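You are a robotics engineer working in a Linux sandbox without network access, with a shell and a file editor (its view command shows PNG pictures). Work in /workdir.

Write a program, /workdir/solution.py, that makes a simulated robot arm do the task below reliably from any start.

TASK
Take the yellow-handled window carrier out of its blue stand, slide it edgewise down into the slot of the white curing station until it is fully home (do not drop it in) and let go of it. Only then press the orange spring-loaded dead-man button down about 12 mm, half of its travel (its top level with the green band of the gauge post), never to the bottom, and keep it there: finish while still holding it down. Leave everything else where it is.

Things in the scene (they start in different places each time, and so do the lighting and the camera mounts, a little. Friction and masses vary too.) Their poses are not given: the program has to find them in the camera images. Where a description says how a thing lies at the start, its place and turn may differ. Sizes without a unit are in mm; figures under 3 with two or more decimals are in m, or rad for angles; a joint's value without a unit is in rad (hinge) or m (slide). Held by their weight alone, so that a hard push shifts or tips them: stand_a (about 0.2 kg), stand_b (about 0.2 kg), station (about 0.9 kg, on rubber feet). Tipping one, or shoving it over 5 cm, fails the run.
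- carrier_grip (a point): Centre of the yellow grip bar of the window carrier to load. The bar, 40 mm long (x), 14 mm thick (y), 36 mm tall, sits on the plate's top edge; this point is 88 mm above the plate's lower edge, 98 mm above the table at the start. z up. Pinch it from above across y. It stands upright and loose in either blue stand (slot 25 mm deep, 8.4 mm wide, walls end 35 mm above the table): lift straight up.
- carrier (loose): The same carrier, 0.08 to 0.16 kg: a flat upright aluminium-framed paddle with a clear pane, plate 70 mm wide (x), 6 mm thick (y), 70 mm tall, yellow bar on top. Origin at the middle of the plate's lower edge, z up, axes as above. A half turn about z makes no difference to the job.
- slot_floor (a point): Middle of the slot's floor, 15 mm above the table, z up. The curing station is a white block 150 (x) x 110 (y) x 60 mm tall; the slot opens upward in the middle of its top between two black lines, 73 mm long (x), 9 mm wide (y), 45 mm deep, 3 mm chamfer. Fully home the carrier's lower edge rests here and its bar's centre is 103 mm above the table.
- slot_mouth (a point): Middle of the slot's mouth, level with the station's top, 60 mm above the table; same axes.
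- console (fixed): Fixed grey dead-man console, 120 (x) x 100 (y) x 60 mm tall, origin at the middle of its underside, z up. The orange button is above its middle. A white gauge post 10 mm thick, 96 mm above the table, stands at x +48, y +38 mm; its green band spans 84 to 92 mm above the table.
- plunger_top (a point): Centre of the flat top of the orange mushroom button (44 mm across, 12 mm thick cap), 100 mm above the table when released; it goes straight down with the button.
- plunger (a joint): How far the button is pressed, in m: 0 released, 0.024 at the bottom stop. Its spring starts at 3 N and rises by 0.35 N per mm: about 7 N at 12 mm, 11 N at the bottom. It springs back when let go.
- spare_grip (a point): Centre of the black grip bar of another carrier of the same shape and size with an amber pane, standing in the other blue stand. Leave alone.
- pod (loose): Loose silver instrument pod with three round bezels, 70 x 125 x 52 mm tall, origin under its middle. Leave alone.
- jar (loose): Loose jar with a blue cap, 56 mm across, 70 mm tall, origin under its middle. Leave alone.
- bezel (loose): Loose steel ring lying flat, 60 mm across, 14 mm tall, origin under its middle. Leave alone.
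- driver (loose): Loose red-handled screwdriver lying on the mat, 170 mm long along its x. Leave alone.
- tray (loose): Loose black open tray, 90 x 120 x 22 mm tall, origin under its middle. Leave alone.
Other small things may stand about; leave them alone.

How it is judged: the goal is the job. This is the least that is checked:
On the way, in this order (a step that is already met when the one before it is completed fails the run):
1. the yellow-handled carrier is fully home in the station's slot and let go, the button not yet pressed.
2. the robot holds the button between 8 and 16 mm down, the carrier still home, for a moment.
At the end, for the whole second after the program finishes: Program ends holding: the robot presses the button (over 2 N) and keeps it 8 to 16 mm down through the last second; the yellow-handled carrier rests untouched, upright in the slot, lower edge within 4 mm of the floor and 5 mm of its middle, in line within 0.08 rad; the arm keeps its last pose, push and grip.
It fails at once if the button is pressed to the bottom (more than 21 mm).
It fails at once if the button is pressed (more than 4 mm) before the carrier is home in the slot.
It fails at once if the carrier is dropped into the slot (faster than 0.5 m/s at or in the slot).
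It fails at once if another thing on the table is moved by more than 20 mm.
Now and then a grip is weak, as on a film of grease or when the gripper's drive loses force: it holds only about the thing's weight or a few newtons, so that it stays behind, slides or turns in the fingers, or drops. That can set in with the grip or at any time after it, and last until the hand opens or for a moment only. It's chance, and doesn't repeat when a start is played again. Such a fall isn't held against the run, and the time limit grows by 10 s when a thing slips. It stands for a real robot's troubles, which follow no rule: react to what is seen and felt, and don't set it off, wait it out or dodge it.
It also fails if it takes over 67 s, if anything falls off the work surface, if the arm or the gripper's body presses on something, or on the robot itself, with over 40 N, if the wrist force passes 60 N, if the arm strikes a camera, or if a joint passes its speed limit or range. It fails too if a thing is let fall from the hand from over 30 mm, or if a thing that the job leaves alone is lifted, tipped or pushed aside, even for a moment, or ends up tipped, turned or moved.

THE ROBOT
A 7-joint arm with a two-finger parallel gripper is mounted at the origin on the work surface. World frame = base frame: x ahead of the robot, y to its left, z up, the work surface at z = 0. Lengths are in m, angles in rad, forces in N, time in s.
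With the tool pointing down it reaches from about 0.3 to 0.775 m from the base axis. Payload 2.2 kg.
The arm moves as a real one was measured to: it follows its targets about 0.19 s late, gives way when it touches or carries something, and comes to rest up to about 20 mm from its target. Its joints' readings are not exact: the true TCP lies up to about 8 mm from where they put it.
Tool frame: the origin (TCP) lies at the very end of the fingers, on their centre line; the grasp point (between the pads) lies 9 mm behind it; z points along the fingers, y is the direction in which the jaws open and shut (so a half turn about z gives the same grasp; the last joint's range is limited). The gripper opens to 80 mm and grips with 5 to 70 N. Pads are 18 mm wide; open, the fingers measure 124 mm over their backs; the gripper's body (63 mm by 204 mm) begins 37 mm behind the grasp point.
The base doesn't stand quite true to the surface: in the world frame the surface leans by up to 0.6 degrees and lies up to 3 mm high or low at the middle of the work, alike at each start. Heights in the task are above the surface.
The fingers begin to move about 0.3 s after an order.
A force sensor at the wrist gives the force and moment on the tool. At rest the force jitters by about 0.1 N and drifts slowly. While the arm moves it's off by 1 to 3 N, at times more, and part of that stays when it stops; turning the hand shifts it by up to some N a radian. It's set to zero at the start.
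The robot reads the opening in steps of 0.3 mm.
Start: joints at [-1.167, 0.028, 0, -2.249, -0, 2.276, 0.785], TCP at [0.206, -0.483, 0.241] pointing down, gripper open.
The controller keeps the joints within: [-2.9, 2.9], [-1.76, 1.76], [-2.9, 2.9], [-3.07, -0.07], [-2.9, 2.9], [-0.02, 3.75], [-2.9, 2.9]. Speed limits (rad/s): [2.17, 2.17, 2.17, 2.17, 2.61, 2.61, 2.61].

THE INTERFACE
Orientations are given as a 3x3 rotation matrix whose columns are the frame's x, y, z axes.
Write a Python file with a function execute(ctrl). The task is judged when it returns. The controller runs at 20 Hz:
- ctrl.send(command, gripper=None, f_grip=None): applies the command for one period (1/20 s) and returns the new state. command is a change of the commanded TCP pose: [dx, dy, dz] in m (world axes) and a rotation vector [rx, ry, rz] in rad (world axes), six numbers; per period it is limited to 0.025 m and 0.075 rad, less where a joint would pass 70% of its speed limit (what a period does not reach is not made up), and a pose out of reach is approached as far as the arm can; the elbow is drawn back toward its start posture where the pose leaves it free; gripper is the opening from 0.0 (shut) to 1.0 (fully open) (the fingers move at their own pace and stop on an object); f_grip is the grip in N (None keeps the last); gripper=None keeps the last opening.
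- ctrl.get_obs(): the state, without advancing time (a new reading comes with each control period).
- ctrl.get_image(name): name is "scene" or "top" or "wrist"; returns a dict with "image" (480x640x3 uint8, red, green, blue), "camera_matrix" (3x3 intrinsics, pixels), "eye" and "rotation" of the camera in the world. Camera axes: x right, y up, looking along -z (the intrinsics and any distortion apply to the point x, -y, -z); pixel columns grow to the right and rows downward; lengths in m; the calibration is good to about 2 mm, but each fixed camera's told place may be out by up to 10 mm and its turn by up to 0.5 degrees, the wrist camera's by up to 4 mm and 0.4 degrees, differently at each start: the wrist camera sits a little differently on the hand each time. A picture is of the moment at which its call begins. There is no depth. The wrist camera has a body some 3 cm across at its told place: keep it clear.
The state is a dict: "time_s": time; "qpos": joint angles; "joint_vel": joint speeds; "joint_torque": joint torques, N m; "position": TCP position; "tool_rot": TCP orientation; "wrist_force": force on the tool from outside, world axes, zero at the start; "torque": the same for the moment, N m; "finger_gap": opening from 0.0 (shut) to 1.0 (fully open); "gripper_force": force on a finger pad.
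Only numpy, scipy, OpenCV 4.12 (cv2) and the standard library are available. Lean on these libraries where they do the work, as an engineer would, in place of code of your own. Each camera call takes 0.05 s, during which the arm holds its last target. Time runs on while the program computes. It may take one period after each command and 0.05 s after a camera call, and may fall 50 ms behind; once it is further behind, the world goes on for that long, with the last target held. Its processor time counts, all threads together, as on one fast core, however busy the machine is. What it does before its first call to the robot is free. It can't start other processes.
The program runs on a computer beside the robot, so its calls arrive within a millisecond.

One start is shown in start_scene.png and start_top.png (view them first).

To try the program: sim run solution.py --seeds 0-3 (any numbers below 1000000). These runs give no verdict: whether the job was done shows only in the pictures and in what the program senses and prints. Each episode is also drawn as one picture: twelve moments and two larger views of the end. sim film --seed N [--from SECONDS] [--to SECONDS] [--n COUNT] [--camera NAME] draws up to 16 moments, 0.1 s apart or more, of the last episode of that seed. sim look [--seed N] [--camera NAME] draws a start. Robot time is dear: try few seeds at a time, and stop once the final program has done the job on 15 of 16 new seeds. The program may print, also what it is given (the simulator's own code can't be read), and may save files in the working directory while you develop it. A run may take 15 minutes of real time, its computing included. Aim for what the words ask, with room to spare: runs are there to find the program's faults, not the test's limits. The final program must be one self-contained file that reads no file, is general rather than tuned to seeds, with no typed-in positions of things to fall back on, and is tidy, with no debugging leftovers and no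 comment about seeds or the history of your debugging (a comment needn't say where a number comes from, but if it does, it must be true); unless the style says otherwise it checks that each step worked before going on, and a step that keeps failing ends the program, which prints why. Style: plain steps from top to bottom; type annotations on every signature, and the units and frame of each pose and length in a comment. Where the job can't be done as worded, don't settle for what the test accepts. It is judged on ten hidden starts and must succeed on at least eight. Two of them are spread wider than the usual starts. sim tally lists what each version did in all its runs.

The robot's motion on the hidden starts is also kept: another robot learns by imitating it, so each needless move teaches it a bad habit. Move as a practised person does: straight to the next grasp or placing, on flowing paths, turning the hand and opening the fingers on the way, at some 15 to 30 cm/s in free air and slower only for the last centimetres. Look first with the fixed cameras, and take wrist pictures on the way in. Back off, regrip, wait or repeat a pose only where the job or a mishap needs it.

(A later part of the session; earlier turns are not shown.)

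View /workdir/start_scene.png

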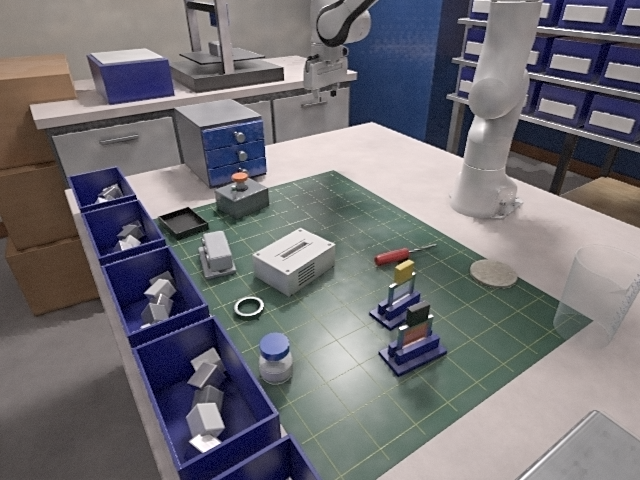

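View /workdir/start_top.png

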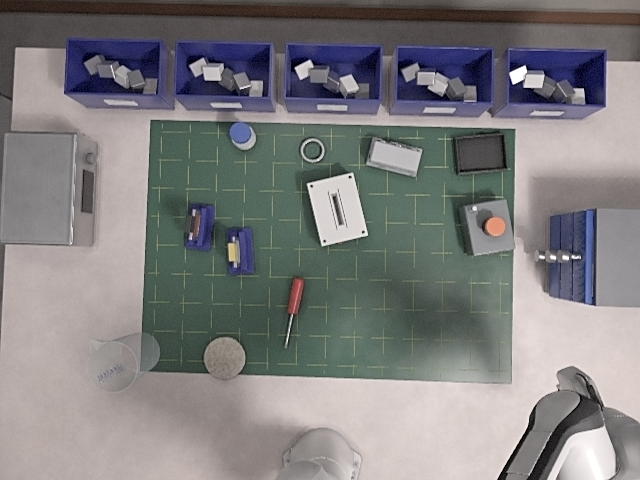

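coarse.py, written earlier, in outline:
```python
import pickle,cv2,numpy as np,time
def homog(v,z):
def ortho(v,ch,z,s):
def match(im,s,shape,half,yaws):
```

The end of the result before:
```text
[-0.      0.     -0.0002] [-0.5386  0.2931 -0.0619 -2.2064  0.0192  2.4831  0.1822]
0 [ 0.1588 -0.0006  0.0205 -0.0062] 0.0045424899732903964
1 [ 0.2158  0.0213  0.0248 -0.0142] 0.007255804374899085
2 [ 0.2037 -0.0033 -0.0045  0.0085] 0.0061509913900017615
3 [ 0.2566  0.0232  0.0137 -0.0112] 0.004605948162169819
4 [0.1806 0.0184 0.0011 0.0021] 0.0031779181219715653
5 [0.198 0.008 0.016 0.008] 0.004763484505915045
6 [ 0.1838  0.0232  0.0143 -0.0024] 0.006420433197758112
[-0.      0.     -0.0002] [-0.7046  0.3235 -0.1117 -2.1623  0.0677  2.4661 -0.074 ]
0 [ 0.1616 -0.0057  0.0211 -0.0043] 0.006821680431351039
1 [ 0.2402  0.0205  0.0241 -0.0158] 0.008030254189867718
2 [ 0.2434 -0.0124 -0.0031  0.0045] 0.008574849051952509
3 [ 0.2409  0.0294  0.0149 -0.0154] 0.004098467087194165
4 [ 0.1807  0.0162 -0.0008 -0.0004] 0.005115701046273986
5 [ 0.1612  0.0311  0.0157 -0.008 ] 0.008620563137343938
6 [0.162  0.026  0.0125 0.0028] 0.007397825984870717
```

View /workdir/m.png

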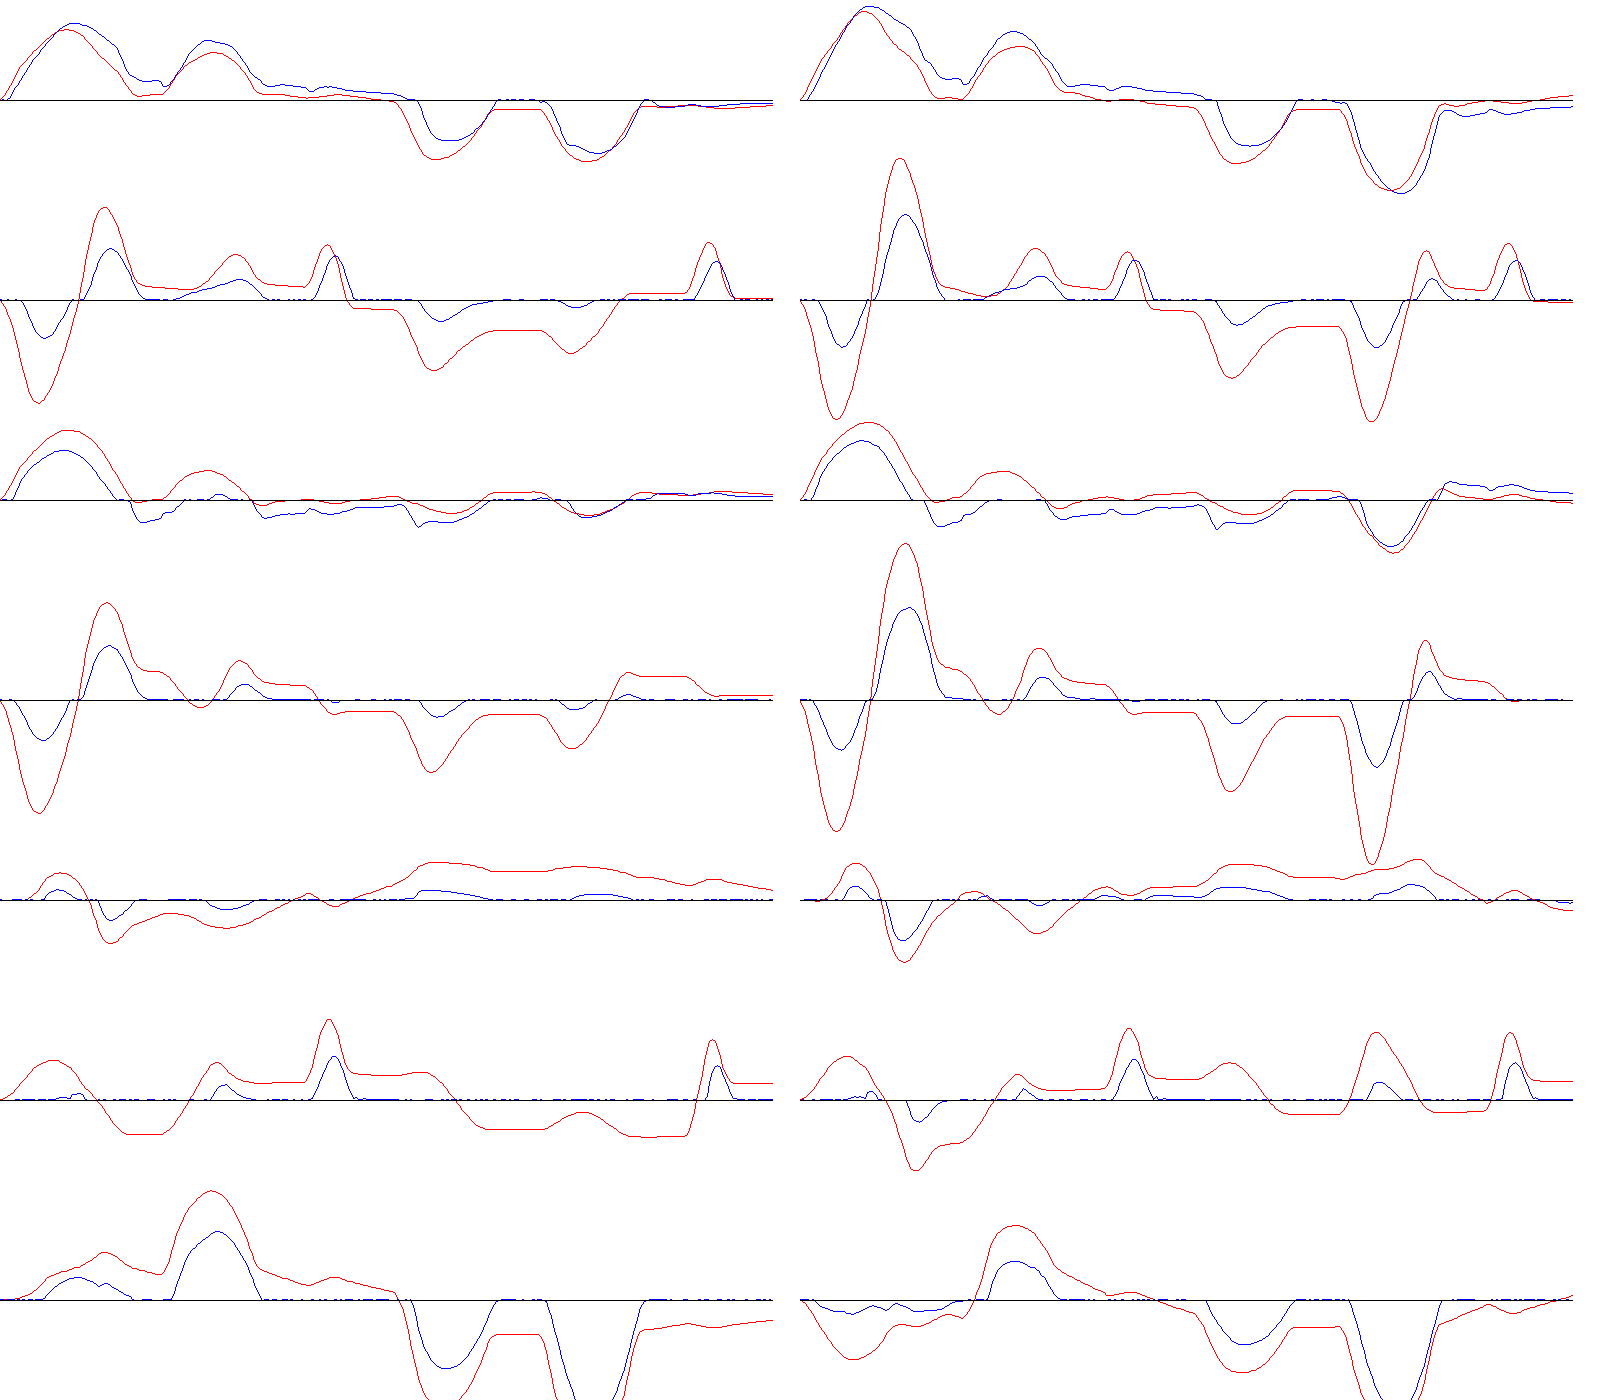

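```bash
cd /workdir; cat > fine.py <<'E'
import pickle,glob,cv2,numpy as np
from scipy.optimize import least_squares
from scipy.spatial.transform import Rotation as Rot
from coarse import homog
np.set_printoptions(precision=2,suppress=True,linewidth=200)
cr=[]
for k in range(12):
    v=pickle.load(open(f'd/cap_{k}.pkl','rb'))['wrist']; im=v['image']
    g=cv2.GaussianBlur(im.max(2).astype(np.float32),(0,0),1.0); g=np.log(g+15)
    e=np.hypot(cv2.Sobel(g,-1,1,0),cv2.Sobel(g,-1,0,1)); e=np.sqrt(e)
    T=e[350:472,440:600][:,::-1]
    r=cv2.matchTemplate(e[342:480,0:250],np.ascontiguousarray(T),cv2.TM_CCOEFF_NORMED); _,m,_,l=cv2.minMaxLoc(r)
    c=(l[0]+599)/2; print(k,m,l,c)
    a=im[330:,:,::-1].copy(); a[:,int(c)]=(0,0,255); cr.append(a)
cv2.imwrite('m.png',np.vstack([np.hstack(cr[i:i+2]) for i in range(0,12,2)]))
def proj(v,P):
    c=(P-v['eye'])@v['rotation']*[1,-1,-1]; p=c@v['camera_matrix'].T; return p[:,:2]/p[:,2:]
D=[]
for f in sorted(glob.glob('d/ex_*')):
    Y,O,S,top,log,ims=pickle.load(open(f,'rb'))
    for v in (ims[0],ims[3]):
        g=v['image'][:,:,1]
        n,lab,st,ce=cv2.connectedComponentsWithStats((g<150).astype(np.uint8))
        R=Rot.from_euler('z',S[3]); sg=np.array([[1,1,0],[1,-1,0],[-1,-1,0],[-1,1,0]])
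        pp=proj(v,R.apply(sg*[.065,.045,0])+[S[1],S[2],.06])
        ok=(st[:,4]>30)&(st[:,4]<400)
        c=ce[ok]; sc=np.array([c[np.argmin(np.linalg.norm(c-p,axis=1))] for p in pp])
        cs=cv2.findContours((g>150).astype(np.uint8),cv2.RETR_LIST,cv2.CHAIN_APPROX_NONE)[0]
        co=cv2.cornerSubPix(g,proj(v,R.apply(sg*[.075,.055,0])+[S[1],S[2],.06]).astype(np.float32)+(sc-pp).astype(np.float32),(6,6),(-1,-1),(3,30,.01))
        def res(x): 
            Rr=Rot.from_rotvec(x[3:6]); return np.r_[(proj(v,Rr.apply(sg*[x[6],x[7],0])+x[:3])-sc).ravel(),(proj(v,Rr.apply(sg*[.075,.055,0])+x[:3])-co).ravel()]
        r=least_squares(res,[S[1],S[2],.06,0,0,S[3],.065,.045]); print(S[1:]*1000,r.x*1000,r.fun)
        r=least_squares(lambda x:res(np.r_[x,.065,.045])[:8],[S[1],S[2],.06,0,0,S[3]]); print('    ',r.x*1000,r.fun)
        r=least_squares(lambda x:res(np.r_[x[:3],0,0,x[3],.065,.045])[:8],[S[1],S[2],.06,S[3]]); print('    ',r.x*1000,r.fun)
E
python3 fine.py
```

View /workdir/m.png

```text
0 0.6979585289955139 (64, 7) 331.5
1 0.5894079804420471 (41, 9) 320.0
2 0.6651550531387329 (71, 10) 335.0
3 0.5811623334884644 (63, 8) 331.0
4 0.5180784463882446 (62, 10) 330.5
5 0.557997465133667 (68, 6) 333.5
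6 0.697576642036438 (52, 9) 325.5
7 0.5144104957580566 (72, 9) 335.5
8 0.6291955709457397 (72, 8) 335.5
9 0.6930133700370789 (49, 6) 324.0
10 0.7188054323196411 (43, 9) 321.0
11 0.635265052318573 (69, 6) 334.0
[ 542.  -98. -300.] [ 538.69 -103.45   66.86    2.2   -13.05 -281.27   65.79   45.86] [ 0.04  0.06  0.04 -0.09  0.07 -0.32  0.08  0.28  0.01 -0.09  0.07 -0.5  -1.32  0.71  0.96  0.09]
     [ 539.77 -103.58   71.16   -9.05  -22.13 -281.37] [-0.03 -0.05  0.04 -0.1  -0.32  0.1   0.31  0.08]
     [ 539.77 -103.64   70.11 -282.05] [ 0.72 -0.34 -0.66 -0.32 -0.26  0.26  0.2   0.53]
[ 542.  -98. -300.] [ 537.9  -101.45   65.91    2.24  -12.35 -277.78   65.99   45.97] [-0.03  0.24  0.04 -0.24  0.26 -0.46  0.4   0.42  0.17  0.19  0.14 -0.46 -0.99  0.7  -0.08 -0.31]
     [ 539.41 -101.65   69.68   -6.05  -17.8  -279.14] [-0.05 -0.07  0.05 -0.1  -0.4   0.13  0.4   0.08]
     [ 539.34 -101.67   68.82 -279.71] [ 0.93 -0.5  -0.91 -0.44 -0.33  0.46  0.3   0.7 ]
[599.  -2. 200.] [612.81 -15.53  66.2  -11.9  -10.05 150.98  65.97  46.05] [-0.1   0.08 -0.08  0.03 -0.13 -0.04 -0.11  0.19  0.3   0.2   0.17 -0.42 -0.19  0.04  0.07 -0.06]
     [613.81 -15.02  71.23 -18.03 -23.07 151.84] [ 0.01 -0.03  0.03 -0.19 -0.46  0.16  0.4   0.11]
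     [613.97 -15.19  70.52 149.77] [ 0.78 -0.4  -0.61 -0.31 -0.43 -0.    0.23  0.84]
[599.  -2. 200.] [611.74 -13.99  65.81  -8.05 -10.2  153.35  66.01  46.  ] [-0.15  0.13 -0.04 -0.03 -0.18  0.09 -0.04  0.03  0.31  0.15  0.15 -0.41 -0.28  0.01  0.14  0.08]
     [612.93 -13.51  69.58  -8.65 -17.31 153.85] [ 0.01  0.01  0.06 -0.24 -0.53  0.19  0.44  0.1 ]
     [613.02 -13.63  69.01 152.22] [ 0.94 -0.42 -0.81 -0.48 -0.46  0.25  0.27  0.88]
```

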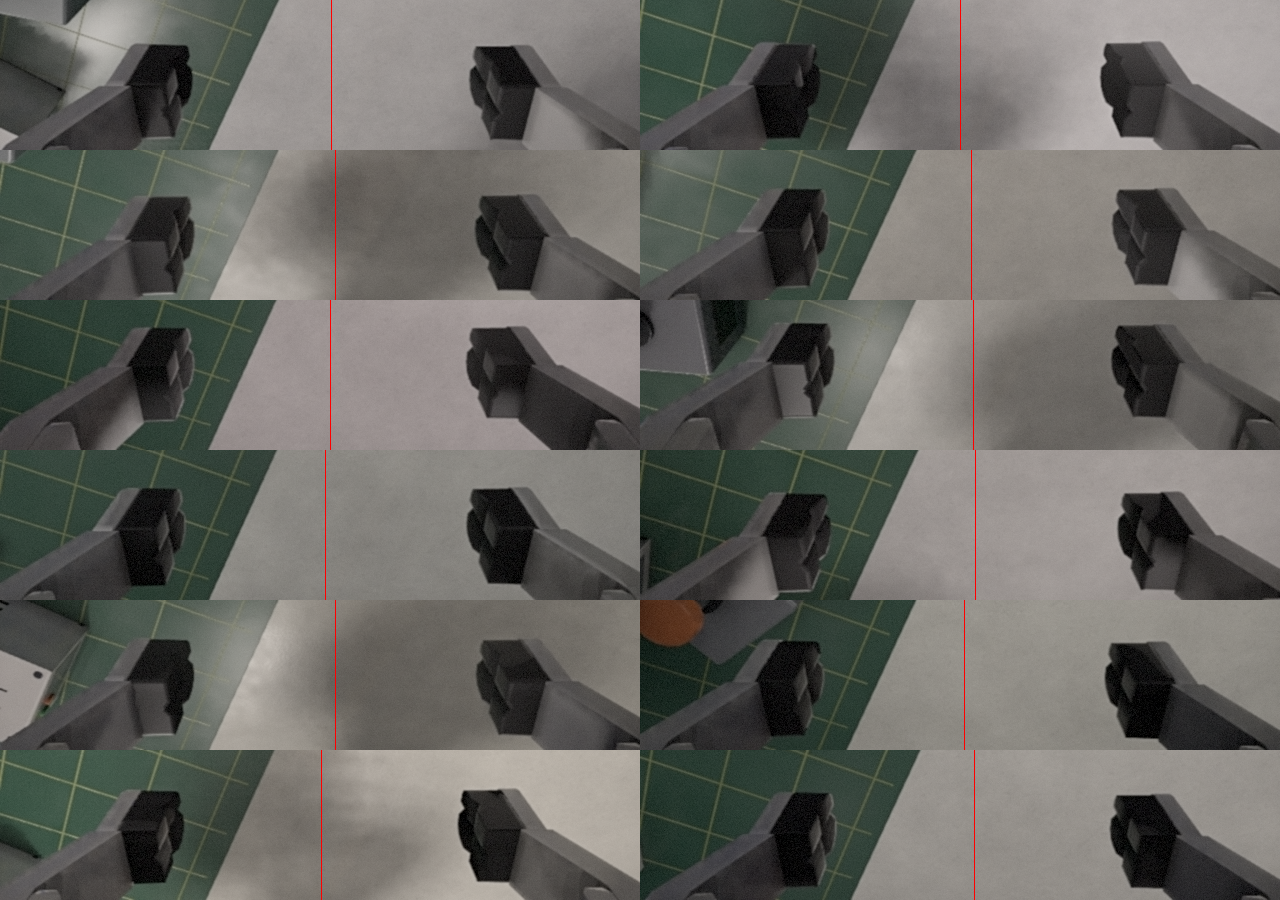

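```bash
cd /workdir; python3 - <<'E'
import pickle,glob,cv2,numpy as np
o=[]
for f in sorted(glob.glob('d/ex_*')):
    v=pickle.load(open(f,'rb'))[5][2]; c=v['image'][150:400,280:390]
    o.append(cv2.resize(c[:,:,::-1],None,fx=4,fy=4,interpolation=cv2.INTER_NEAREST))
    r,g,b=c.astype(np.float32).transpose(2,0,1)
    y=np.clip(np.minimum(r,g)-b-np.maximum(0,(r-g)-0.6*(g-b))-2*np.maximum(0,g-r),0,None)/(g+10)
    o.append(cv2.cvtColor(cv2.resize(np.clip(y*500,0,255).astype(np.uint8),None,fx=4,fy=4,interpolation=cv2.INTER_NEAREST),cv2.COLOR_GRAY2BGR))
cv2.imwrite('m.png',np.hstack(o))
E
```

View /workdir/m.png

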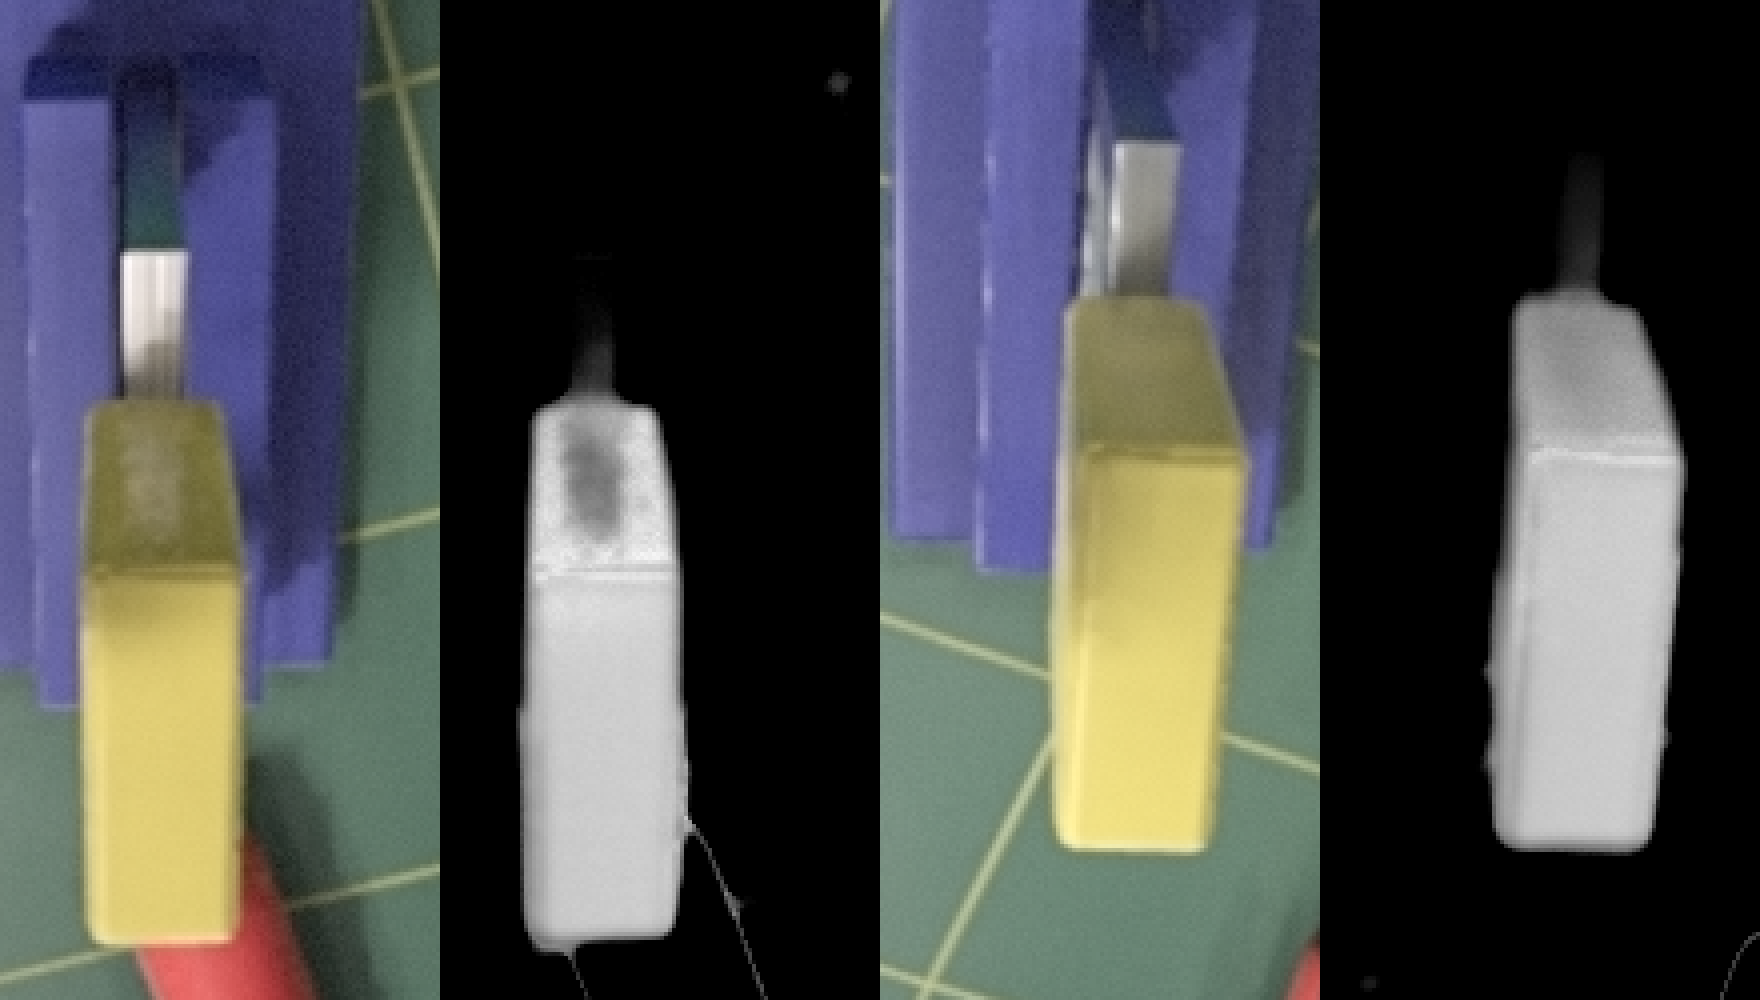

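```bash
cd /workdir; cat > solution.py <<'E'
"""Load the yellow-handled carrier into the curing station, then hold the dead-man button half down.

Lengths are in m, angles in rad, forces in N, times in s. A pose is a 4x4 matrix, or the six numbers
(x, y, z, yaw, pitch, roll), in the world frame unless its comment says otherwise. Frames:
  hand     origin at the TCP; the tool frame turned over, so z is up and x points to the wrist camera
  carrier  origin at the centre of the grip bar, x along the bar, z up
  station  origin at the middle of the slot's mouth, x along the slot, z up
"""
from __future__ import annotations

from dataclasses import dataclass
from itertools import product
from typing import Any, Callable

import cv2
import numpy as np
from scipy.optimize import least_squares
from scipy.spatial.transform import Rotation

Array = np.ndarray

# Things (m)
BAR_HALF = np.array([0.020, 0.007, 0.018])  # half sizes of the grip bar, carrier frame
BAR_BEVEL = 0.0009                          # bevel that stands for the bar's rounded edges
PLATE_HALF_X, PLATE_HALF_Y = 0.035, 0.003   # half width and half thickness of the plate
PLATE_DROP = 0.088                          # bar centre above the plate's lower edge
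BAR_Z = 0.098                               # bar centre above the table, in the stand
STAND_DEPTH = 0.025                         # depth of the stand's slot
STATION_Z = 0.060                           # slot mouth above the table
SLOT_DEPTH = 0.045
SCREWS = np.array([[x, y, 0.0] for x in (-0.066, 0.066) for y in (-0.046, 0.046)])  # station frame
BUTTON_Z, BUTTON_RADIUS = 0.100, 0.022      # top of the released button above the table
PRESS_DEPTH = 0.012

# Hand and motion
PERIOD = 0.05                               # s
FULL_OPENING = 0.080                        # m
OPENING = 0.045                             # m, for going round the bar
GRIP_FORCE = 50.0                           # N
GRIP_DEPTH = 0.012                          # m, TCP below the bar's centre
SPEED = 0.28                                # m/s in free air
TURN_SPEED = 0.9                            # rad/s
FLIP = np.diag([1.0, -1.0, -1.0])           # tool axes <-> hand axes; camera axes <-> pinhole axes
WORK_AREA = (0.20, -0.56, 0.84, 0.56)       # m, world: x and y from, x and y to

cv2.setNumThreads(1)


class StepFailed(Exception):
    """A step that did not work; the message says why."""


# ---------------------------------------------------------------- poses

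def to_matrix(pose: Array) -> Array:
    """Six numbers (m, rad) as a 4x4 pose, in the same frame."""
    matrix = np.eye(4)
    matrix[:3, :3] = Rotation.from_euler("ZYX", pose[3:]).as_matrix()
    matrix[:3, 3] = pose[:3]
    return matrix


def to_numbers(matrix: Array) -> Array:
    """A 4x4 pose as six numbers (m, rad), in the same frame."""
    return np.r_[matrix[:3, 3], Rotation.from_matrix(matrix[:3, :3]).as_euler("ZYX")]


def transform(matrix: Array, points: Array) -> Array:
    """Points (m) given in a pose's own frame, in the frame that the pose is given in."""
    return points @ matrix[:3, :3].T + matrix[:3, 3]


def raised(pose: Array, height: float) -> Array:
    """The pose (six numbers) moved by height (m) along its own z axis."""
    return np.r_[transform(to_matrix(pose), np.array([0.0, 0.0, height])), pose[3:]]


def hand_pose(state: dict) -> Array:
    """The hand's measured pose, 4x4, world frame."""
    matrix = np.eye(4)
    matrix[:3, :3] = np.asarray(state["tool_rot"]) @ FLIP
    matrix[:3, 3] = state["position"]
    return matrix


# ---------------------------------------------------------------- pictures

@dataclass
class View:
    """A picture with its camera."""
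    image: Array        # red, green, blue
    intrinsics: Array   # pixels
    camera: Array       # 4x4, world frame; x right, y down, z ahead
    hand: Array         # 4x4, world frame: the hand when the picture was taken

    def project(self, points: Array) -> Array:
        """World points (m) as pixels (column, row)."""
        scaled = (points - self.camera[:3, 3]) @ self.camera[:3, :3] @ self.intrinsics.T
        return scaled[:, :2] / scaled[:, 2:]

    def from_above(self, channel: Array, z: float, area: tuple, cell: float) -> Array:
        """A channel redrawn as a map of the plane at height z (m) over a world area, cell m a pixel."""
        plane = np.c_[[cell, 0, 0], [0, cell, 0], np.array([area[0], area[1], z]) - self.camera[:3, 3]]
        size = (int((area[2] - area[0]) / cell), int((area[3] - area[1]) / cell))
        return cv2.warpPerspective(channel, self.intrinsics @ self.camera[:3, :3].T @ plane, size,
                                   flags=cv2.INTER_LINEAR | cv2.WARP_INVERSE_MAP)


def yellowness(image: Array) -> Array:
    """How far each pixel is from grey toward the bar's yellow, in grey levels."""
    red, green, blue = cv2.split(image.astype(np.float32))
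    too_red = np.maximum(0, red - green - 0.6 * (green - blue))
    too_green = np.maximum(0, green - red)
    return np.maximum(0, np.minimum(red, green) - blue - too_red - 2 * too_green)


def orangeness(image: Array) -> Array:
    """How far each pixel is from grey toward the button's orange, in grey levels."""
    red, green, blue = cv2.split(image.astype(np.float32))
    return np.maximum(0, np.minimum(red - green, 4 * (green - blue)))


def dark_spots(grey: Array, size: int) -> Array:
    """How much darker than its surroundings each detail narrower than size pixels is (0 to 1)."""
    ground = cv2.morphologyEx(grey, cv2.MORPH_CLOSE, np.ones((size, size), np.uint8))
    return (ground - grey) / (ground + 10)


def find_shape(chart: Array, area: tuple, cell: float, shape: Callable[[Array, Array], Array],
               reach: float, yaws: Array) -> tuple[float, Array]:
    """Where a shape stands out most in a map of a world area: its contrast and (x, y, yaw), world frame.

    shape(|x|, |y|) tells which points (m, own frame) belong to it; reach (m) takes in some ground too.
    """
    half = int(reach / cell)
    grid_x, grid_y = np.meshgrid(*[np.arange(-2 * half - 0.5, 2 * half + 1) * cell / 2] * 2)
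    best, place = -np.inf, np.zeros(3)
    for yaw in yaws:
        cos, sin = np.cos(yaw), np.sin(yaw)
        inside = shape(abs(cos * grid_x + sin * grid_y), abs(cos * grid_y - sin * grid_x))
        stencil = cv2.resize(inside.astype(np.float32), (2 * half + 1,) * 2, interpolation=cv2.INTER_AREA)
        scores = cv2.matchTemplate(chart, (stencil - stencil.mean()) / stencil.sum(), cv2.TM_CCORR)
        _, score, _, (column, row) = cv2.minMaxLoc(scores)
        if score > best:
            best, place = score, np.array([area[0] + (column + half) * cell, area[1] + (row + half) * cell, yaw])
    return best, place


def around(pose: Array, reach: float) -> tuple:
    """The world area within reach (m) of a pose."""
    return pose[0] - reach, pose[1] - reach, pose[0] + reach, pose[1] + reach


def locate(view: View, channel: Array, name: str, z: float, cell: float, shape: Callable[[Array, Array], Array],
           reach: float, yaws: Array, least: float, area: tuple = WORK_AREA) -> Array:
    """Rough world pose (six numbers) of a level face at height z (m), which must have the least contrast."""
    contrast, (x, y, yaw) = find_shape(view.from_above(channel, z, area, cell), area, cell, shape, reach, yaws)
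    if contrast < least:
        raise StepFailed(f"the {name} is not to be seen")
    return np.array([x, y, z, yaw, 0.0, 0.0])


def locate_bar(top: View) -> Array:
    """Rough world pose of the upright carrier, from the top camera."""
    face = locate(top, yellowness(top.image), "yellow bar", BAR_Z + BAR_HALF[2], 0.0025,
                  lambda x, y: (x < BAR_HALF[0]) & (y < BAR_HALF[1]), 0.03, np.arange(-1.5, 1.6, 0.15), 12.0)
    return raised(face, -BAR_HALF[2])


def locate_station(top: View) -> Array:
    """Rough world pose of the station, from the top camera: a pale block with a dark stripe."""
    grey = top.image.min(axis=2).astype(np.float32)
    return locate(top, grey, "station", STATION_Z, 0.004,
                  lambda x, y: (x < 0.075) & (y < 0.055), 0.10, np.arange(-1.5, 1.6, 0.1), 25.0)


def locate_button(view: View, area: tuple = WORK_AREA) -> Array:
    """World pose of the released button's top."""
    return locate(view, orangeness(view.image), "orange button", BUTTON_Z, 0.002,
                  lambda x, y: np.hypot(x, y) < BUTTON_RADIUS, 0.034, np.zeros(1), 12.0, area)


def camera_side_error(view: View) -> float:
    """How far (m, along the hand's y) the wrist camera sits from its told place.

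    The open fingers mirror each other about the hand's middle, and the picture shows where that is.
    """
    shade = np.log(cv2.GaussianBlur(view.image.max(axis=2).astype(np.float32), (0, 0), 1.0) + 15)
    edges = np.sqrt(np.hypot(cv2.Sobel(shade, -1, 1, 0), cv2.Sobel(shade, -1, 0, 1)))
    mirrored_right = cv2.flip(edges[350:472, 440:600], 1)
    column = cv2.minMaxLoc(cv2.matchTemplate(edges[342:, :240], mirrored_right, cv2.TM_CCOEFF_NORMED))[3][0]
    seen = (column + 599) / 2
    pad = transform(view.hand, np.array([[0.0, 0.0, 0.009]]))  # m, world: the grasp point
    depth = (pad[0] - view.camera[:3, 3]) @ view.camera[:3, 2]
    return float((seen - view.project(pad)[0, 0]) * depth / view.intrinsics[0, 0])


def measure_station(view: View, guess: Array) -> Array | None:
    """World pose of the station from its four corner screws in a wrist picture; None if they don't show."""
    grey = view.image[:, :, 1].astype(np.float32)
    cell, area = 0.002, around(guess, 0.135)
    chart = dark_spots(view.from_above(grey, guess[2], area, cell), 7)
    _, (x, y, yaw) = find_shape(chart, area, cell, lambda x, y: np.hypot(x - SCREWS[3, 0], y - SCREWS[3, 1]) < 0.005,
                                0.088, guess[3] + np.arange(-0.15, 0.16, 0.05))
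    start = np.array([x, y, guess[2], yaw, 0.0, 0.0])
    spots = dark_spots(cv2.GaussianBlur(grey, (3, 3), 0), 27)
    _, _, stats, centres = cv2.connectedComponentsWithStats((spots > 0.15).astype(np.uint8))
    width, height, size = stats[:, 2], stats[:, 3], stats[:, 4]
    centres = centres[(size > 35) & (size < 500) & (size > 0.6 * width * height) & (abs(width - height) < 0.35 * width)]
    if len(centres) < 4:
        return None
    gaps = np.linalg.norm(view.project(transform(to_matrix(start), SCREWS))[:, None] - centres, axis=2)
    if gaps.min(axis=1).max() > 16:
        return None
    seen = centres[gaps.argmin(axis=1)]

    def misfit(pose: Array) -> Array:
        return np.r_[(view.project(transform(to_matrix(pose), SCREWS)) - seen).ravel(), pose[4:] * 15]

    fit = least_squares(misfit, start, method="lm")
    return fit.x if abs(fit.fun[:8]).max() < 1.5 else None


BAR_CORNERS = np.array([np.array(signs) * (BAR_HALF - BAR_BEVEL * (1 - axis))
                        for signs in product((-1, 1), repeat=3) for axis in np.eye(3)])  # carrier frame


def bar_outline(view: View, carrier: Array) -> tuple[Array, Array]:
    """The bar's outline for a carrier pose (4x4, world): its corners' indices and their pixels."""
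    pixels = view.project(transform(carrier, BAR_CORNERS))
    order = cv2.convexHull(pixels.astype(np.float32), returnPoints=False).ravel()
    return order, pixels[order]


def yellow_patch(view: View, near: Array) -> Array | None:
    """Border pixels of the sizeable yellow patch nearest to a world point (m)."""
    share = yellowness(view.image) / (view.image[:, :, 1] + np.float32(10))
    mask = cv2.morphologyEx((share > 0.17).astype(np.uint8), cv2.MORPH_OPEN, np.ones((7, 7), np.uint8))
    borders = [border[:, 0] for border in cv2.findContours(mask, cv2.RETR_EXTERNAL, cv2.CHAIN_APPROX_NONE)[0]
               if cv2.contourArea(border) > 600]
    expected = view.project(near[None])[0]
    return min(borders, key=lambda border: np.linalg.norm(border.mean(axis=0) - expected), default=None)


def measure_carrier(view: View, frame: Array, guess: Array, spread: Array) -> Array | None:
    """Pose of the carrier in a frame (4x4, world) from a wrist picture; None if the bar doesn't show.

    guess and the result are six numbers in that frame; spread (m, rad) is how far the guess may be out.
    """
    border = yellow_patch(view, transform(frame, guess[:3]))
    if border is None:
        return None
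    border = border[border[:, 1] < view.image.shape[0] - 2][::4].astype(float)

    def outline_misfit(pose: Array) -> Array:
        corners = bar_outline(view, frame @ to_matrix(pose))[1]
        sides = np.roll(corners, -1, axis=0) - corners
        normals = sides[:, ::-1] * [1, -1] / np.linalg.norm(sides, axis=1, keepdims=True)
        outside = (border @ normals.T - (corners * normals).sum(axis=1)).max(axis=1)
        return np.r_[(outside + 0.5) / 3, (pose - guess) / spread]

    fit = least_squares(outline_misfit, guess, x_scale=spread, loss="soft_l1", f_scale=0.7, max_nfev=25, xtol=1e-4, ftol=1e-3)
    if np.median(abs(fit.fun[:-6])) * 3 > 2.0:
        return None
    return fit.x


# ---------------------------------------------------------------- arm

@dataclass
class Stroke:
    """One smooth change of the hand's target; strokes that overlap in time add up to a flowing path."""
    change: Array    # six numbers (m, rad), world frame
    start: float     # s
    duration: float  # s
    ramp: float      # s spent speeding up, and again slowing down

    def done(self, time: float) -> float:
        """The share (0 to 1) of the change that is made by this time (s)."""
        def run_up(elapsed: float) -> float:
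            phase = min(max(elapsed / self.ramp, 0.0), 1.0)
            return self.ramp * (phase ** 3 - phase ** 4 / 2) + max(elapsed - self.ramp, 0.0)

        cruise_end = self.duration - self.ramp
        return (run_up(time - self.start) - run_up(time - self.start - cruise_end)) / cruise_end


class Arm:
    """Leads the hand along strokes, and makes up for the arm's friction and sag by feedback."""

    STEP_LIMIT = (0.024, 0.07)                     # m and rad per period
    TRIM_LIMIT = np.array([0.025] * 3 + [0.08] * 3)  # m and rad
    GAIN, TRIM_RATE, DAMPING = 1.0, 4.0, 0.08      # 1, 1/s, s

    def __init__(self, ctrl: Any) -> None:
        self.ctrl = ctrl
        self.state = ctrl.get_obs()
        self.origin = self.pose           # six numbers, world frame, as are the next five
        self.command = self.pose          # what the controller has been told
        self.expected = self.pose         # where a frictionless arm would be by now
        self.expected_rate = np.zeros(6)
        self.error = np.zeros(6)
        self.trim = np.zeros(6)           # summed error
        self.feedback = np.ones(6)        # 0 where contact is to guide the hand
        self.strokes: list[Stroke] = []
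        self.last_time = self.time
        self.opening = FULL_OPENING       # m
        self.camera_error = 0.0           # m along the hand's y

    @property
    def time(self) -> float:
        return float(self.state["time_s"])

    @property
    def pose(self) -> Array:
        """The hand's measured pose, six numbers, world frame."""
        return to_numbers(hand_pose(self.state))

    @property
    def goal(self) -> Array:
        """Where the strokes end, six numbers, world frame."""
        return self.origin + sum(stroke.change for stroke in self.strokes)

    @property
    def gap(self) -> float:
        """The measured opening, m."""
        return float(self.state["finger_gap"]) * FULL_OPENING

    @property
    def force(self) -> Array:
        """Force on the hand, N, world axes."""
        return np.array(self.state["wrist_force"])

    def target(self, time: float) -> Array:
        """The hand's target at a time (s), six numbers, world frame."""
        return self.origin + sum(stroke.change * stroke.done(time) for stroke in self.strokes)

    def head_for(self, goal: Array, speed: float = SPEED, ramp: float = 0.4, delay: float = 0.0) -> float:
        """Add a stroke to goal (six numbers, world) at up to speed (m/s); returns when it will end (s)."""
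        change = goal - self.goal
        cruise = max(np.linalg.norm(change[:3]) / speed, np.linalg.norm(change[3:]) / TURN_SPEED, ramp)
        self.strokes.append(Stroke(change, self.time + delay, cruise + ramp, ramp))
        return self.time + delay + cruise + ramp

    def halt(self, pose: Array | None = None) -> None:
        """Drop the strokes, leaving the target where it is now, or at pose (six numbers, world)."""
        self.origin = self.target(self.time) if pose is None else pose
        self.strokes = []

    def step(self) -> None:
        """Run one control period."""
        self.state = self.ctrl.get_obs()
        for _ in range(min(round((self.time - self.last_time) / 0.01), 100)):
            self.expected_rate += 0.01 * (self.target(self.last_time + PERIOD) - self.expected - 0.19 * self.expected_rate) / 0.016
            self.expected += 0.01 * self.expected_rate
        elapsed, self.last_time = max(self.time - self.last_time, PERIOD), self.time
        error = self.expected - self.pose
        error_rate, self.error = (error - self.error) / elapsed, error
        self.trim = np.clip(self.trim + self.feedback * self.TRIM_RATE * PERIOD * error, -self.TRIM_LIMIT, self.TRIM_LIMIT)
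        wanted = self.target(self.time + PERIOD) + self.trim + self.feedback * (self.GAIN * error + self.DAMPING * error_rate)
        change = wanted - self.command
        for part, limit in zip((change[:3], change[3:]), self.STEP_LIMIT):
            part *= limit / max(np.linalg.norm(part), limit)
        turn = Rotation.from_euler("ZYX", self.command[3:] + change[3:]) * Rotation.from_euler("ZYX", self.command[3:]).inv()
        self.command = self.command + change
        self.state = self.ctrl.send(np.r_[change[:3], turn.as_rotvec()], self.opening / FULL_OPENING, GRIP_FORCE)

    def run_until(self, time: float, stop: Callable[[], bool] = lambda: False) -> bool:
        """Carry on until a time (s); returns True if stop() cut it short."""
        while self.time < time - PERIOD / 2:
            if stop():
                return True
            self.step()
        return stop()

    def look(self, name: str = "wrist") -> View:
        """Take a picture."""
        hand = hand_pose(self.ctrl.get_obs())
        shot = self.ctrl.get_image(name)
        camera = np.eye(4)
        camera[:3, :3] = np.asarray(shot["rotation"]) @ FLIP
        camera[:3, 3] = shot["eye"] + (self.camera_error * hand[:3, 1] if name == "wrist" else 0.0)
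        self.state = self.ctrl.get_obs()
        return View(shot["image"], np.asarray(shot["camera_matrix"]), camera, hand)


# ---------------------------------------------------------------- the job

STANDING_SPREAD = np.array([0.03, 0.03, 0.008, 0.3, 0.003, 0.003])
HELD_SPREAD = np.array([0.01, 0.002, 0.01, 0.005, 0.05, 0.005])


def execute(ctrl: Any) -> None:
    np.set_printoptions(precision=4, suppress=True, linewidth=200)
    arm = Arm(ctrl)
    top = arm.look("top")
    arm.camera_error = camera_side_error(arm.look())
    carrier = locate_bar(top)
    station, button = locate_station(top), locate_button(top)
    print(arm.camera_error, carrier, station, button)
    arm.step()
    arm.opening = OPENING
    end = arm.head_for(raised(carrier, 0.075), ramp=0.6)
    for height, wait in ((0.035, 0.15), (-GRIP_DEPTH, 0.1)):
        arm.run_until(end - wait)
        carrier = measure_carrier(arm.look(), np.eye(4), carrier, STANDING_SPREAD)
        carrier[4:] = 0
        print(arm.time, 'carrier', carrier)
        end = arm.head_for(raised(carrier, height), 0.12, 0.35)
    arm.run_until(end + 0.1)
    arm.opening = 0
    arm.run_until(end + 0.9)
    print(arm.time, 'grip err', arm.pose - arm.goal, arm.gap, arm.state['gripper_force'])
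    held = to_numbers(np.linalg.inv(hand_pose(arm.state)) @ to_matrix(carrier))
    print('held', held)
    view = arm.look()
    print('seen', measure_carrier(view, view.hand, held, HELD_SPREAD))
    arm.head_for(raised(arm.goal, 0.125), 0.2)
    arm.run_until(arm.time + 0.6)
    view = arm.look()
    print('seen', measure_carrier(view, view.hand, held, HELD_SPREAD))

    def over(height: float) -> Array:
        return to_numbers(to_matrix(raised(station, PLATE_DROP + height)) @ np.linalg.inv(to_matrix(held)))

    end = arm.head_for(np.r_[over(0)[:2], arm.goal[2], over(0)[3:]], ramp=0.5)
    for height, wait in ((0.03, 0.35), (0.008, 0.1), (0.008, -0.3)):
        arm.run_until(end - wait)
        view = arm.look()
        found = measure_station(view, station)
        print(arm.time, 'station', found)
        station = station if found is None else found
        end = arm.head_for(over(height), 0.12, 0.3)
    arm.run_until(end)
    print('err', arm.pose - arm.goal)
    zero = arm.force
    arm.feedback[2] = 0
    end = arm.head_for(over(-SLOT_DEPTH - 0.02), 0.04, 0.3)
    hit = arm.run_until(end + 0.3, lambda: arm.force[2] - zero[2] > 5)
    arm.halt()
    print(arm.time, hit, 'depth', arm.pose - over(-SLOT_DEPTH), arm.force - zero)
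    if arm.pose[2] - over(-SLOT_DEPTH)[2] > 0.01:
        return
    arm.look()
    arm.opening = OPENING
    arm.run_until(arm.time + 0.6)
    arm.feedback[2] = 1
    arm.halt(arm.pose)
    arm.head_for(raised(arm.goal, 0.07), 0.2)
    arm.run_until(arm.time + 0.6)
    print('home', measure_carrier(arm.look(), to_matrix(station), np.array([0, 0, 0.043, 0, 0, 0]), STANDING_SPREAD))
    arm.opening = 0
    button[3] = np.arctan2(button[1], button[0]) / 2
    end = arm.head_for(raised(button, 0.055))
    arm.run_until(end - 0.1)
    button[:2] = locate_button(arm.look(), around(button, 0.07))[:2]
    print(button)
    end = arm.head_for(raised(button, 0.015), 0.12, 0.3)
    arm.run_until(end + 0.3)
    zero = arm.force
    arm.feedback[2] = 0
    end = arm.head_for(raised(button, -0.035), 0.02, 0.2)
    arm.run_until(end, lambda: arm.force[2] - zero[2] > 7)
    arm.halt()
    arm.run_until(arm.time + 0.6)
    arm.look()
E
cat > mkdev.sh <<'E'
(cat solution.py; cat <<'F'

_execute = execute
class _Log:
    def __init__(s,c): s.c=c; s.log=[]; s.ims=[]
    def get_obs(s): return s.c.get_obs()
    def send(s,cmd,g=None,f=None):
        o=s.c.send(cmd,g,f); a=_arms[0]; s.log.append((a.target(o['time_s']),a.expected.copy(),a.command.copy(),o,g)); return o
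    def get_image(s,n):
        o=s.c.get_obs(); v=s.c.get_image(n); s.ims.append(dict(v,obs=o,name=n,ce=_arms[0].camera_error)); return v
_arms=[]
_init=Arm.__init__
def _i(s,c): _arms.append(s); _init(s,c)
Arm.__init__=_i
def execute(ctrl):
    import pickle
    L=_Log(ctrl)
    try: _execute(L)
    finally:
        tag='%04d'%(abs(L.ims[0]['eye'][0]*1e6)%10000); print('tag',tag)
        pickle.dump((L.log,L.ims),open(f'd/run_{tag}.pkl','wb'))
F
) > dev.py
E
sh mkdev.sh; sim run dev.py --seeds 0-1
```

```text
seed 0: ran (19.02 s, 0.07 s of it while the program computed)
  peaks (forces smoothed over 0.04 s; joint_speed as a share of its limit): {'wrist_N': 9.49, 'joint_speed': 0.26}
  printed:
    0.0030819785269238105 [ 0.5575  0.115   0.098  -0.3     0.      0.    ] [ 0.54  -0.096  0.06  -0.3    0.     0.   ] [ 0.458 -0.314  0.1    0.     0.     0.   ]
    3.2167 carrier [ 0.5498  0.119   0.0996 -0.3009  0.      0.    ]
    3.8667 carrier [ 0.55    0.1186  0.1008 -0.2912  0.      0.    ]
    5.5167 grip err [ 0.0018  0.0006 -0.0018 -0.0044 -0.001  -0.001 ] 0.013486708074534162 49.9885368347168
    held [-0.0015 -0.0011  0.0138  0.0044  0.001   0.001 ]
    seen [-0.0006 -0.0002  0.0172  0.0047  0.0878  0.0003]
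    seen [-0.0004 -0.0001  0.0173  0.0045  0.0964  0.0002]
    7.1667 station [ 0.5395 -0.0989  0.0665 -0.2817 -0.0106 -0.0018]
    7.7667 station [ 0.5389 -0.0989  0.0657 -0.2796 -0.0079 -0.0037]
    8.7167 station None
    err [ 0.0016 -0.     -0.0009  0.0017 -0.0045  0.0007]
    11.2167 True depth [-0.0008 -0.     -0.0038  0.0013 -0.0008 -0.0003] [-2.9018  0.804   6.6339]
    home [-0.001   0.0001  0.0409 -0.0083 -0.0001 -0.0007]
    [ 0.456  -0.318   0.1    -0.3005  0.      0.    ]
    tag 5275
seed 1: ran (20.07 s, 0.07 s of it while the program computed)
  peaks (forces smoothed over 0.04 s; joint_speed as a share of its limit): {'wrist_N': 8.75, 'joint_speed': 0.34}
  printed:
    -0.0008444294264276813 [0.5675 0.25   0.098  0.45   0.     0.    ] [0.6  0.   0.06 0.1  0.   0.  ] [ 0.388 -0.412  0.1    0.     0.     0.   ]
    3.675 carrier [0.5762 0.2413 0.0999 0.3493 0.     0.    ]
    4.325 carrier [0.5759 0.2415 0.1011 0.3496 0.     0.    ]
    5.975 grip err [ 0.0016  0.0004 -0.0018 -0.0027 -0.0009  0.0019] 0.013486708074534162 49.96254801750183
    held [-0.0016  0.0002  0.0138  0.0027  0.0009 -0.0019]
    seen [ 0.0001  0.0001  0.0175  0.0025  0.0848 -0.0024]
    seen [ 0.0004  0.0002  0.0173  0.0029  0.0808 -0.0014]
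    7.725 station [ 0.6125 -0.0154  0.0668  0.1518 -0.0112 -0.0078]
    8.375 station [ 0.612  -0.0152  0.0658  0.1529 -0.0095 -0.0101]
    9.325 station [ 0.6117 -0.0144  0.0657  0.1547 -0.0071 -0.0092]
    err [ 0.0014 -0.0007 -0.0011  0.003  -0.0047  0.0018]
    11.825 True depth [-0.0013 -0.0001 -0.004   0.0003  0.0008 -0.0018] [-0.8241  0.3517 11.7346]
    home [-0.0005 -0.0008  0.0405 -0.0055 -0.0001 -0.0003]
    [ 0.398  -0.43    0.1    -0.4077  0.      0.    ]
    tag 2923
seed 0 drawn, picture: /workdir/pics/film_16_0.png
seed 1 drawn, picture: /workdir/pics/film_16_1.png
2 run
```

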